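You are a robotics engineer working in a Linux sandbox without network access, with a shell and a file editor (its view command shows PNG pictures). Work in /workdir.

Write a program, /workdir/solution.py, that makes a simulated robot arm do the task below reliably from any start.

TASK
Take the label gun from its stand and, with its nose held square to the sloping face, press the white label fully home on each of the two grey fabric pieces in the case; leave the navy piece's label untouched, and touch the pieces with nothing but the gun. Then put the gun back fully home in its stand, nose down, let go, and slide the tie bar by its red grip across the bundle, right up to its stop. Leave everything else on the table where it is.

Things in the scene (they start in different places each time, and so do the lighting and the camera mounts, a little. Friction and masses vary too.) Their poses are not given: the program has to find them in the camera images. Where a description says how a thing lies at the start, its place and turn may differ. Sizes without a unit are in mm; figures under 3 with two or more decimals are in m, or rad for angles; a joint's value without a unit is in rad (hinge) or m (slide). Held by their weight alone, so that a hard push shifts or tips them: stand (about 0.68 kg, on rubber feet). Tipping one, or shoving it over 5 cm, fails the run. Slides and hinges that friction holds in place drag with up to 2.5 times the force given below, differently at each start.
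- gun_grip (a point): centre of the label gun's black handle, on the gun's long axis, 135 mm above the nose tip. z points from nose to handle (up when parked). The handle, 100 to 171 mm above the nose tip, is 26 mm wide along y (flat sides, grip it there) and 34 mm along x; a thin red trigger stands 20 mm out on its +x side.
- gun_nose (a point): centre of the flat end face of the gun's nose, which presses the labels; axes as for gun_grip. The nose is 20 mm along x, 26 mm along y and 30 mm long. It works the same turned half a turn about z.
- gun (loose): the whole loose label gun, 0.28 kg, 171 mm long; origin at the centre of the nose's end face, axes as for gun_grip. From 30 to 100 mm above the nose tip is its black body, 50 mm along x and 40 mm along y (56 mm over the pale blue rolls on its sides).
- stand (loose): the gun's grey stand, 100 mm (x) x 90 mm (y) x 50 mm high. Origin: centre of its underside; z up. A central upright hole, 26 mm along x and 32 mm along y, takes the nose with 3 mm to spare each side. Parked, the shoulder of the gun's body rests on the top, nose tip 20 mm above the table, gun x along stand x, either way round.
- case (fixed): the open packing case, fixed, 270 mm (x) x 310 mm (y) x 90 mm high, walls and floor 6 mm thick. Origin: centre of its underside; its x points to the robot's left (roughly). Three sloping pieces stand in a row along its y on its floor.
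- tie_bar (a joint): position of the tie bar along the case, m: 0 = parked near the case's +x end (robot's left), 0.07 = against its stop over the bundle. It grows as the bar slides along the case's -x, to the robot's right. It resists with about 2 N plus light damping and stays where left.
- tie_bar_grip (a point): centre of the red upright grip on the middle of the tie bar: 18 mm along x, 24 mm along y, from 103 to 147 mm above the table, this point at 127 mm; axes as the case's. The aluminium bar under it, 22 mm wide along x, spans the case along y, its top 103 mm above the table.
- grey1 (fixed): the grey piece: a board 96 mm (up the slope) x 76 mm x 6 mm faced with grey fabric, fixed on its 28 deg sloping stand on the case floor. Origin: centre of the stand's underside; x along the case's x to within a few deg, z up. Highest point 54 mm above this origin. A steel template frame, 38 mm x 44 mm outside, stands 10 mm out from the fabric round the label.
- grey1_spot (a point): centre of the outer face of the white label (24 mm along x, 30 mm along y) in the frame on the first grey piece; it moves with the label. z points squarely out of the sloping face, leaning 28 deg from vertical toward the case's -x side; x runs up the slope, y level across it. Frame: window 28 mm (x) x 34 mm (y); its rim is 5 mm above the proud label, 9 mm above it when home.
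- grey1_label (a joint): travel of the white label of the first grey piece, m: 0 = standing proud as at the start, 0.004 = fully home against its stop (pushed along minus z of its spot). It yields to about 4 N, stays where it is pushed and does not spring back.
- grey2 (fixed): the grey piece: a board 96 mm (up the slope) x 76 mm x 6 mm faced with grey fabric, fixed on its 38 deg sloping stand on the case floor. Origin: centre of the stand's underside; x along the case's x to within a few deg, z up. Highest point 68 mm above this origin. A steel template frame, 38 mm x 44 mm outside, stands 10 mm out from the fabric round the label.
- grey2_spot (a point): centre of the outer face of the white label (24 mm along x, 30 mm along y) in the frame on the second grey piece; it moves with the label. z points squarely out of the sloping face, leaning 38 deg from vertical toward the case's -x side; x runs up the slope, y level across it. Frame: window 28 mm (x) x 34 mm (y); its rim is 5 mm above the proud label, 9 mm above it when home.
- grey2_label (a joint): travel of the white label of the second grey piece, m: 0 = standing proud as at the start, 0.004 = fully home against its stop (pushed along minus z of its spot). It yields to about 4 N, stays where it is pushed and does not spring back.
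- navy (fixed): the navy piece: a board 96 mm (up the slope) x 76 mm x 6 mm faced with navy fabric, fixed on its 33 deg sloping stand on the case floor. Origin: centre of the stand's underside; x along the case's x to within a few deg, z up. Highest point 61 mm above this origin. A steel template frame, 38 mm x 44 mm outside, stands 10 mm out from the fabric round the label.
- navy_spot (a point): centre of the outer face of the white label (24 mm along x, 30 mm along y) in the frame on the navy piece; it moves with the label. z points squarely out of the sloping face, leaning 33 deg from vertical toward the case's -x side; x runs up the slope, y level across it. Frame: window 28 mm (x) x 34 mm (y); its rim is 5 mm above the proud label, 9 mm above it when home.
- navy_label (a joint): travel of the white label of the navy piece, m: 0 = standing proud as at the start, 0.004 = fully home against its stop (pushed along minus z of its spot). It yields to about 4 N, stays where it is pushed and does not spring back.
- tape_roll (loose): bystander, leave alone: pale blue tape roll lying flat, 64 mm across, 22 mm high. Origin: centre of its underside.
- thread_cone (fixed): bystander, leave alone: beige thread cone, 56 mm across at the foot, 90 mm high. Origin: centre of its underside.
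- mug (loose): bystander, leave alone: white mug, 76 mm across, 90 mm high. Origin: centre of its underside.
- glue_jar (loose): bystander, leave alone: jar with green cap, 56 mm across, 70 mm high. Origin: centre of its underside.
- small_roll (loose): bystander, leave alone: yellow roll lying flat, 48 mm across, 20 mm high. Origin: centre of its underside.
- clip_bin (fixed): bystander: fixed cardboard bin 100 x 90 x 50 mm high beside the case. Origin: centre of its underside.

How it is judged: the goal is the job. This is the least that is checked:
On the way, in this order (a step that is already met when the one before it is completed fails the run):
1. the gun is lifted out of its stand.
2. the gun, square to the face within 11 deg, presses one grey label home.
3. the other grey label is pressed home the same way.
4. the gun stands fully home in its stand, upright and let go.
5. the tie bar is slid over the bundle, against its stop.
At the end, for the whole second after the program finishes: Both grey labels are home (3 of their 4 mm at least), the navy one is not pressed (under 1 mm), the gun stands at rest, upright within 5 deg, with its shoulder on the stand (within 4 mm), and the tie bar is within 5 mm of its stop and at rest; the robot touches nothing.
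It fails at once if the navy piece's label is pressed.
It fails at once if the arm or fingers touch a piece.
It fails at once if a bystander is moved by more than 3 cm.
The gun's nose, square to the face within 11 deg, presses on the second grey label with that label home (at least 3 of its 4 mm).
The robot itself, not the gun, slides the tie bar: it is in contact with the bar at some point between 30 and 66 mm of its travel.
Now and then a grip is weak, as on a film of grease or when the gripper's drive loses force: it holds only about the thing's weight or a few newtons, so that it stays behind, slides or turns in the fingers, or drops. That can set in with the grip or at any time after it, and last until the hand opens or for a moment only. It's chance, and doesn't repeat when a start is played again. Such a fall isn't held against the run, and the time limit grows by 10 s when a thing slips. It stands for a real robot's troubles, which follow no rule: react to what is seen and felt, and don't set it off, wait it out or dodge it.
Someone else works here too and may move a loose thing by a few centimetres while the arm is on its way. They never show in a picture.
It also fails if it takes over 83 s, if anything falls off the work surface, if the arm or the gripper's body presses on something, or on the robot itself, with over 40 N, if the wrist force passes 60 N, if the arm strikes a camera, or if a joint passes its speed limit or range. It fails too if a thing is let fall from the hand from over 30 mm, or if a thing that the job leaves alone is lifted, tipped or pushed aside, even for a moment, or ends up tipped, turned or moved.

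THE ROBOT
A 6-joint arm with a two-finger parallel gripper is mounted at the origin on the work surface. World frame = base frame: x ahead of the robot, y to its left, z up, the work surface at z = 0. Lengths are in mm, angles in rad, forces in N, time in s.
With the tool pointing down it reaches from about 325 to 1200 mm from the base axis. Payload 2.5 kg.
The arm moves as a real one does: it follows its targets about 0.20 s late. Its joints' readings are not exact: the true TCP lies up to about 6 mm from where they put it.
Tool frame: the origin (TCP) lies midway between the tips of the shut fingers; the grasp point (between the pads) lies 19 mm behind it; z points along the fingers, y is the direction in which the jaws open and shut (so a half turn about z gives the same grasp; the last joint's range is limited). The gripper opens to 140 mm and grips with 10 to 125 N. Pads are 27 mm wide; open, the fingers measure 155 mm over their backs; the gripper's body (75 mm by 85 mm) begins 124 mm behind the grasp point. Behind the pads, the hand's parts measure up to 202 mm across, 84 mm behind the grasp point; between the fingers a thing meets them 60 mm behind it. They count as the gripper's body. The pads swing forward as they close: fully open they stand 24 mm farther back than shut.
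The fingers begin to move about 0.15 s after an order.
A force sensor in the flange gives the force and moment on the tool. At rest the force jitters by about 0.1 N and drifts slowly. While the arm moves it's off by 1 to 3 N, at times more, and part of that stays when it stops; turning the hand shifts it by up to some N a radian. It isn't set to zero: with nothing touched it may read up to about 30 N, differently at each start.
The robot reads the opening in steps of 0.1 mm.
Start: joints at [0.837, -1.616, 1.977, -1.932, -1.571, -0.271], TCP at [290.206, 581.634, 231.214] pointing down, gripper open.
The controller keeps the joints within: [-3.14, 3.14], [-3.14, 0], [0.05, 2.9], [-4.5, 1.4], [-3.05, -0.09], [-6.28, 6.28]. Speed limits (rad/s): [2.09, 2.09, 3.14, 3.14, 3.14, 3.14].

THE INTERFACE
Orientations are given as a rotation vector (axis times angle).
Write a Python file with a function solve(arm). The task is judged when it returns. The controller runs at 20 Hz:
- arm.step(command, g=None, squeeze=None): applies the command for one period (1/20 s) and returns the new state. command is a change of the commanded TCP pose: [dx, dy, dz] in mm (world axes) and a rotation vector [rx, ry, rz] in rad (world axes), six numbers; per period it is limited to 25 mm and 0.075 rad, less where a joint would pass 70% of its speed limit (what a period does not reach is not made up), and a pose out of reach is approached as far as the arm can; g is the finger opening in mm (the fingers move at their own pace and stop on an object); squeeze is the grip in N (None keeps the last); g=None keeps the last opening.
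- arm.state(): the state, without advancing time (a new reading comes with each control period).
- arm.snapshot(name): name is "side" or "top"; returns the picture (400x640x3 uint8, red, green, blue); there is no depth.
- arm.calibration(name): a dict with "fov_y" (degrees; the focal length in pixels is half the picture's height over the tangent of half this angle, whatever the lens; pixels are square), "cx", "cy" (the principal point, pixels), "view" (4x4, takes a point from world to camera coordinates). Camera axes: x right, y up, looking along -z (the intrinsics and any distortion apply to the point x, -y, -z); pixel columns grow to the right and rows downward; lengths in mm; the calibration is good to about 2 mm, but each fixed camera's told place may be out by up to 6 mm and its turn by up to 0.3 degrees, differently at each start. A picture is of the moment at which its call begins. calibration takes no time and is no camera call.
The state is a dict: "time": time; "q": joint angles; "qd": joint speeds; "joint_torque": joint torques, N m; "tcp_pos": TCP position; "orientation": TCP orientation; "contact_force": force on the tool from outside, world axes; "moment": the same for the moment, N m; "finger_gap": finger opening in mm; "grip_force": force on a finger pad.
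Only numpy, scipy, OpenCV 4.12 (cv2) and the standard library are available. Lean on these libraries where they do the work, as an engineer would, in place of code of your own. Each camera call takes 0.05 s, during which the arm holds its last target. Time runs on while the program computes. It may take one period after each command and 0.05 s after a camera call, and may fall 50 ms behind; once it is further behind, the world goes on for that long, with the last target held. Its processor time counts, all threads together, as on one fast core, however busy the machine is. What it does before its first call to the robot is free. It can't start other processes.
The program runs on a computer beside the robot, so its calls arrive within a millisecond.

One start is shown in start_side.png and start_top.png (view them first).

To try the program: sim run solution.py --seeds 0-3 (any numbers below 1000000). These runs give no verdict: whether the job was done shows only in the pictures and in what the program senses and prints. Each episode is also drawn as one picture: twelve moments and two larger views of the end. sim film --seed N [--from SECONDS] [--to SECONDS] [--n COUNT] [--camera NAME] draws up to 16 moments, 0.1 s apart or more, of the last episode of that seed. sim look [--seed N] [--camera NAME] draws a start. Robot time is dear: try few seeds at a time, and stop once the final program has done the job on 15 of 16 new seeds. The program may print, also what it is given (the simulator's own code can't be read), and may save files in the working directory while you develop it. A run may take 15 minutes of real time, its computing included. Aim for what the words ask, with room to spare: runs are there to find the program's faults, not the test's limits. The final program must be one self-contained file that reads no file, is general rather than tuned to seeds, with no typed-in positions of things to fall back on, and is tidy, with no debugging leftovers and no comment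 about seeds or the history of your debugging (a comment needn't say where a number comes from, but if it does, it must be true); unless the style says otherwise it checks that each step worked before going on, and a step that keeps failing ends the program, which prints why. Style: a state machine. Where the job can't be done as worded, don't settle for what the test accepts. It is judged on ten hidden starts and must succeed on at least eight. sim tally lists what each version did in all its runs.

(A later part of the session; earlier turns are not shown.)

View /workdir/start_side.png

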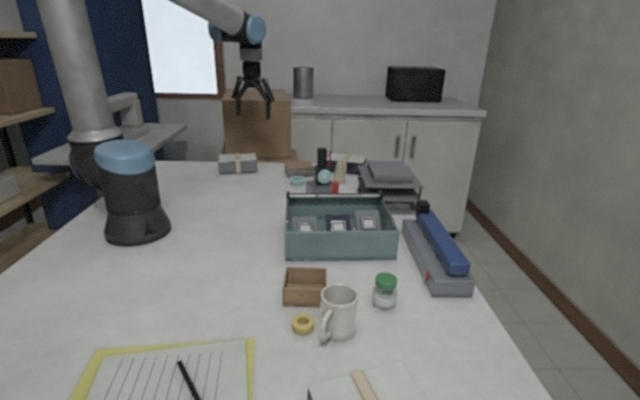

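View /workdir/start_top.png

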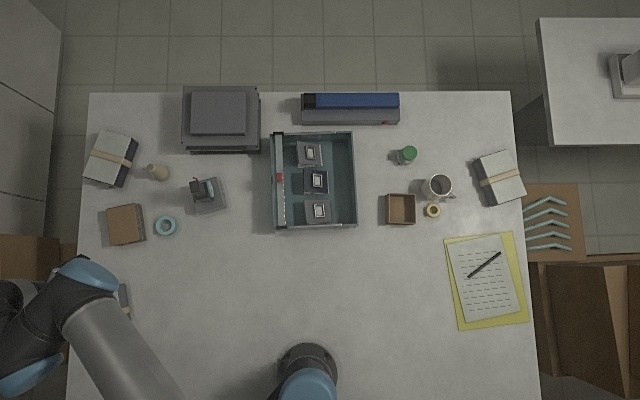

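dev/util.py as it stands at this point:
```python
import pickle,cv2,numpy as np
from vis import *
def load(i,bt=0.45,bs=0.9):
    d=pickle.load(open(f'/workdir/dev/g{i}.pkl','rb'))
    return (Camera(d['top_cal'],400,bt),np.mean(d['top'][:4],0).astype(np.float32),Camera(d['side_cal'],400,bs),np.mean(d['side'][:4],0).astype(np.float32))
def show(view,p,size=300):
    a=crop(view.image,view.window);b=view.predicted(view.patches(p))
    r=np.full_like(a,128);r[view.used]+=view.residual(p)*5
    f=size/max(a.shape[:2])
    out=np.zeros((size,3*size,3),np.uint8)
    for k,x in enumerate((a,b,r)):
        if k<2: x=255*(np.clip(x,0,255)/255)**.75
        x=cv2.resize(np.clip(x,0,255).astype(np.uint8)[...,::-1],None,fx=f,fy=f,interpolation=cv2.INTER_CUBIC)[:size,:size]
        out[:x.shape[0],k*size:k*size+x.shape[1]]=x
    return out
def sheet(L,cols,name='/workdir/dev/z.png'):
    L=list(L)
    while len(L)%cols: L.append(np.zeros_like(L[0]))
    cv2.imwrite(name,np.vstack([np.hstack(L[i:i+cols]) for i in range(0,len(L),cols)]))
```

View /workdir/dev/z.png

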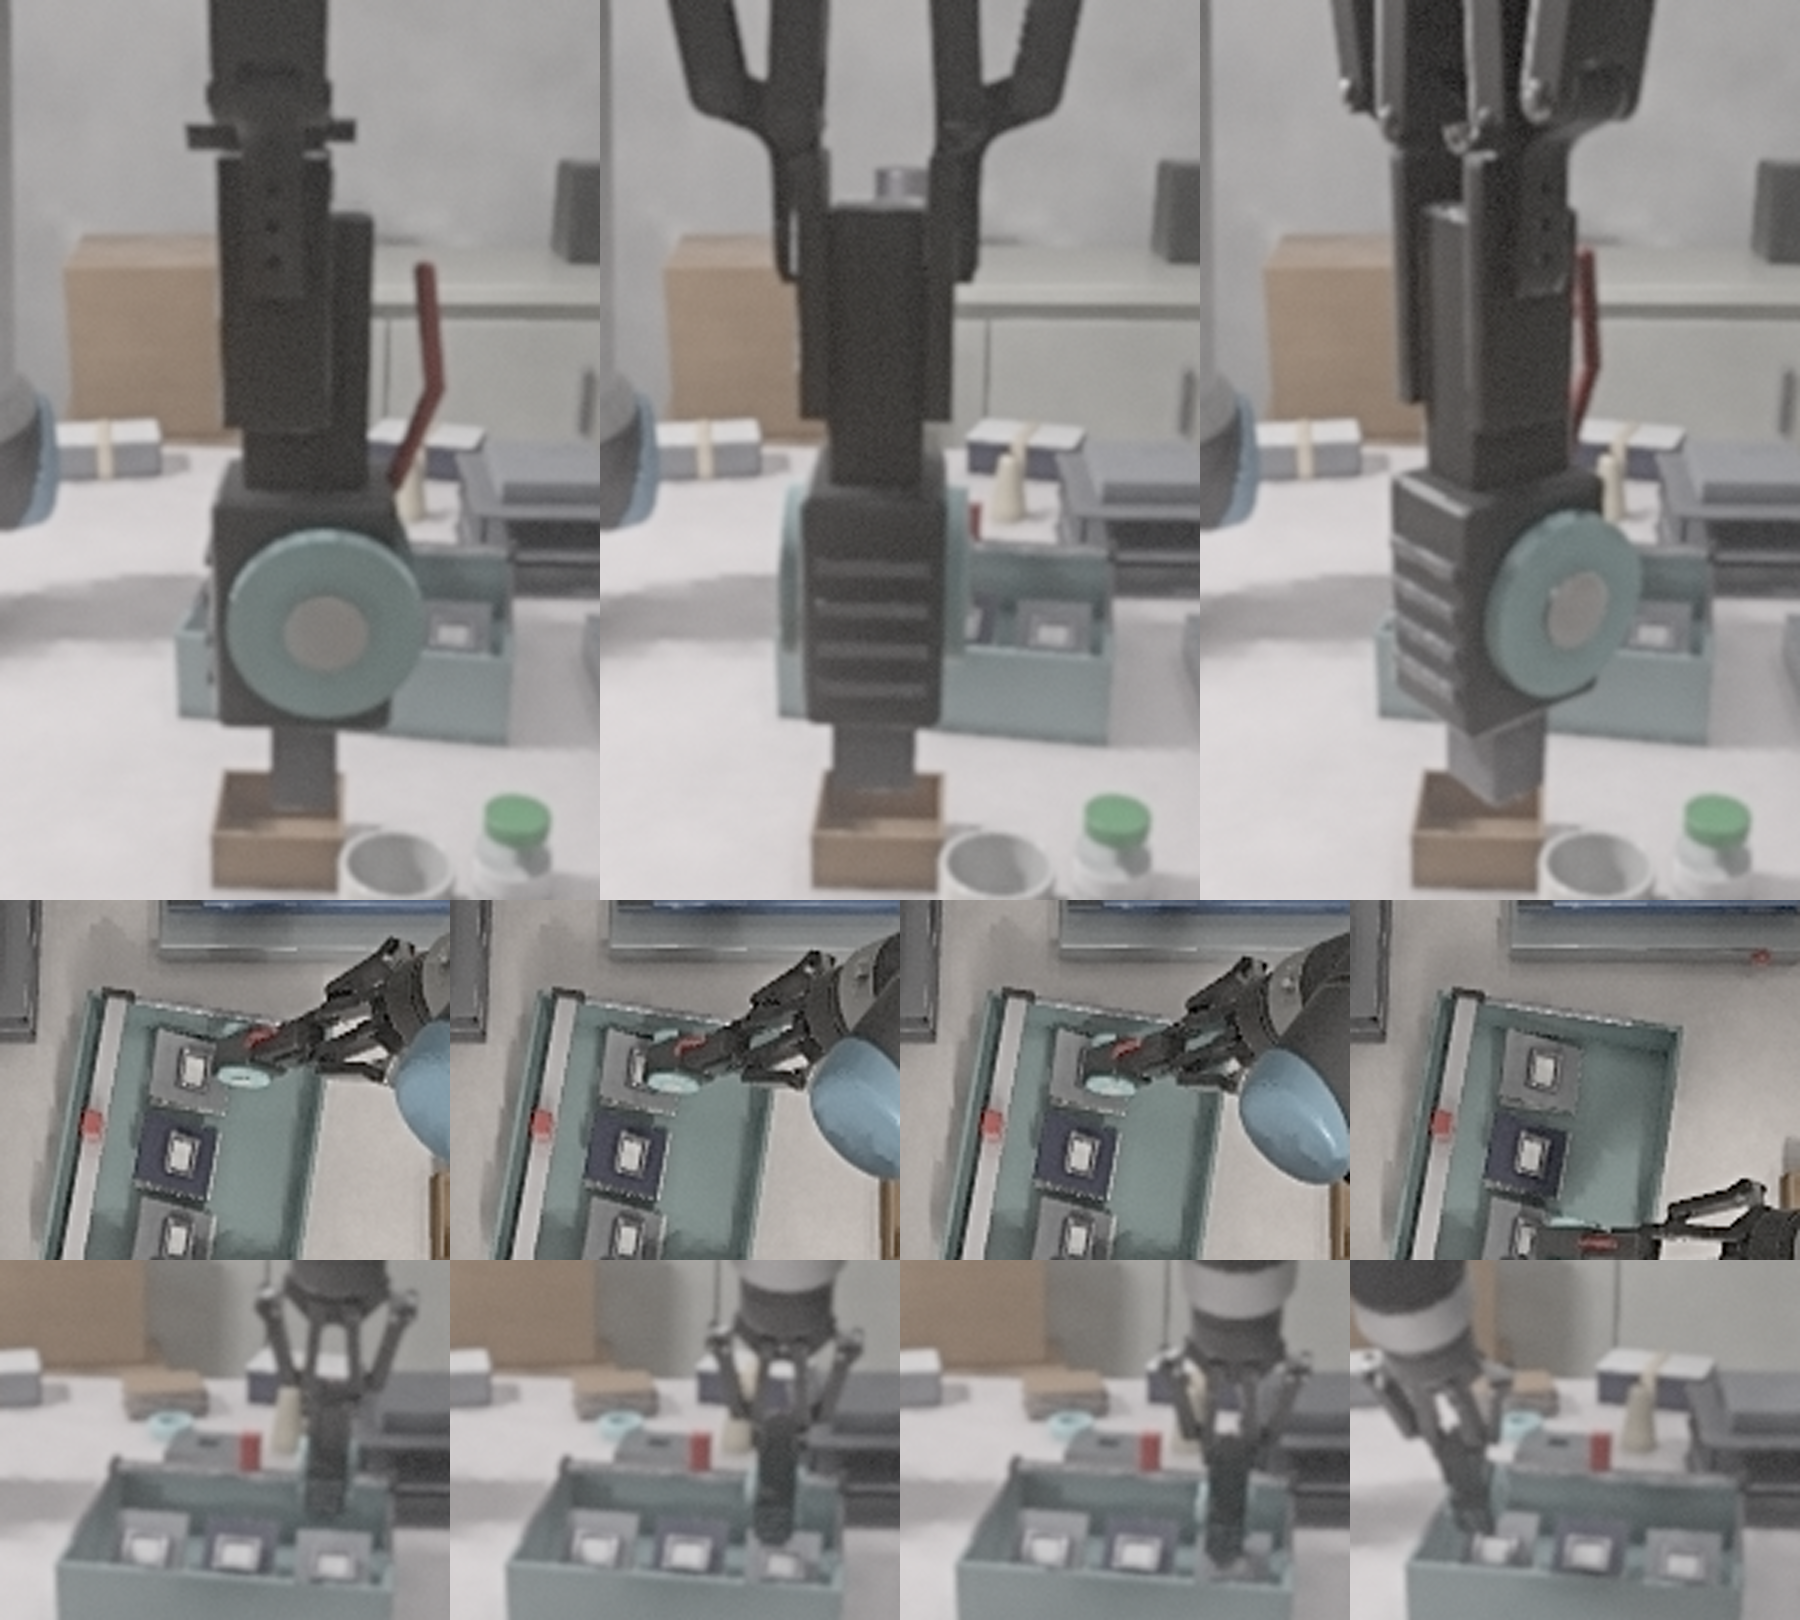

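```bash
cd /workdir/dev; cat > t5.py <<'E'
from util import *
np.set_printoptions(precision=2,suppress=True,linewidth=170)
log,pics=pickle.load(open('ex1.pkl','rb'));ct,it,cs,is_=load(5)
def tool(s):
    T=np.eye(4);T[:3,3]=s['tcp_pos'];T[:3,:3]=Rotation.from_rotvec(s['orientation']).as_matrix();return T
H=pose((0,0,122))@np.diag([1,-1,-1,1])
def gm(rx,rz,rr,hr,yo,t0,t1,t2,z1,z2):
    return Mesh(box((-10, 10), (-13, 13), (0, 30), "nose"),box((-25, 25), (-20, 20), (30, 100), "black"),box((-17, 17), (-13, 13), (100, 171), "handle"),
                disc(rx, rz, rr, (-yo, -20), "blue"), disc(rx, rz, rr, (20, yo), "blue"),disc(rx, rz, hr, (-yo-.5, yo+.5), "white"),
                prism([(t0-2.5, 98), (t0+2.5, 98), (t1+2.5, z1), (t1-2.5, z1)], -2.5,2.5, "red"),prism([(t1-2.5, z1), (t1+2.5, z1), (t2+2.5, z2), (t2-2.5, z2)], -2.5,2.5, "red"))
def hand(t,l,z0): return Mesh(box((-13.5,13.5),(12.5,12.5+t),(-l,z0),'pad'),box((-13.5,13.5),(-12.5-t,-12.5),(-l,z0),'pad'),box((-7,7),(12.5+t,26),(-l-8,-35),'pad'),box((-7,7),(-26,-12.5-t),(-l-8,-35),'pad'))
vs=[]
for n in('c0','c90','c45'):
    T=tool(pics[n]['s'])
    sc=lambda p,T=T:[(gm(*p[6:16]),pose(p[:3])@T@pose((p[3],0,p[4]),0,p[5])@np.linalg.inv(H)),(hand(*p[16:]),pose(p[:3])@T)]
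    vs.append(View(cs,np.mean(pics[n]['side'],0).astype(np.float32),sc,backdrop=is_))
p,e=fit(vs,[0,0,0,8,0,0, 6,67,27,11,28,24,36,33,127,158, 7,66,0],[.5,1,.5,.5,.5,.01]+[.5]*13,scales=(4,4,3,3,2,2,1.5,1,1,1,.6,.6,.6))
print(p,e)
def Z(a,f): return cv2.resize((255*(a[...,::-1]/255)**.7).astype(np.uint8),None,fx=f,fy=f,interpolation=cv2.INTER_CUBIC)
A=np.hstack([show(v,p,400)[:,[*range(200),*range(400,600),*range(800,1000)]] for v in vs])
r=[A,np.hstack([Z(np.mean(pics[n]['top'],0)[130:250,130:280],3) for n in('above','around','ret200','ret45')]),np.hstack([Z(np.mean(pics[n]['side'],0)[90:210,250:400],3) for n in('above','around','ret200','ret45')])]
cv2.imwrite('z.png',np.vstack(r))
E
OMP_NUM_THREADS=1 python3 t5.py
```

View /workdir/dev/z.png

```text
[ -0.73  14.24  -8.29   7.8   -1.5   -0.     6.08  64.69  27.24  11.65  27.48  24.14  35.25  30.82 125.94 159.34   7.53  75.91   0.7 ] [0.29 0.75 0.82]
```

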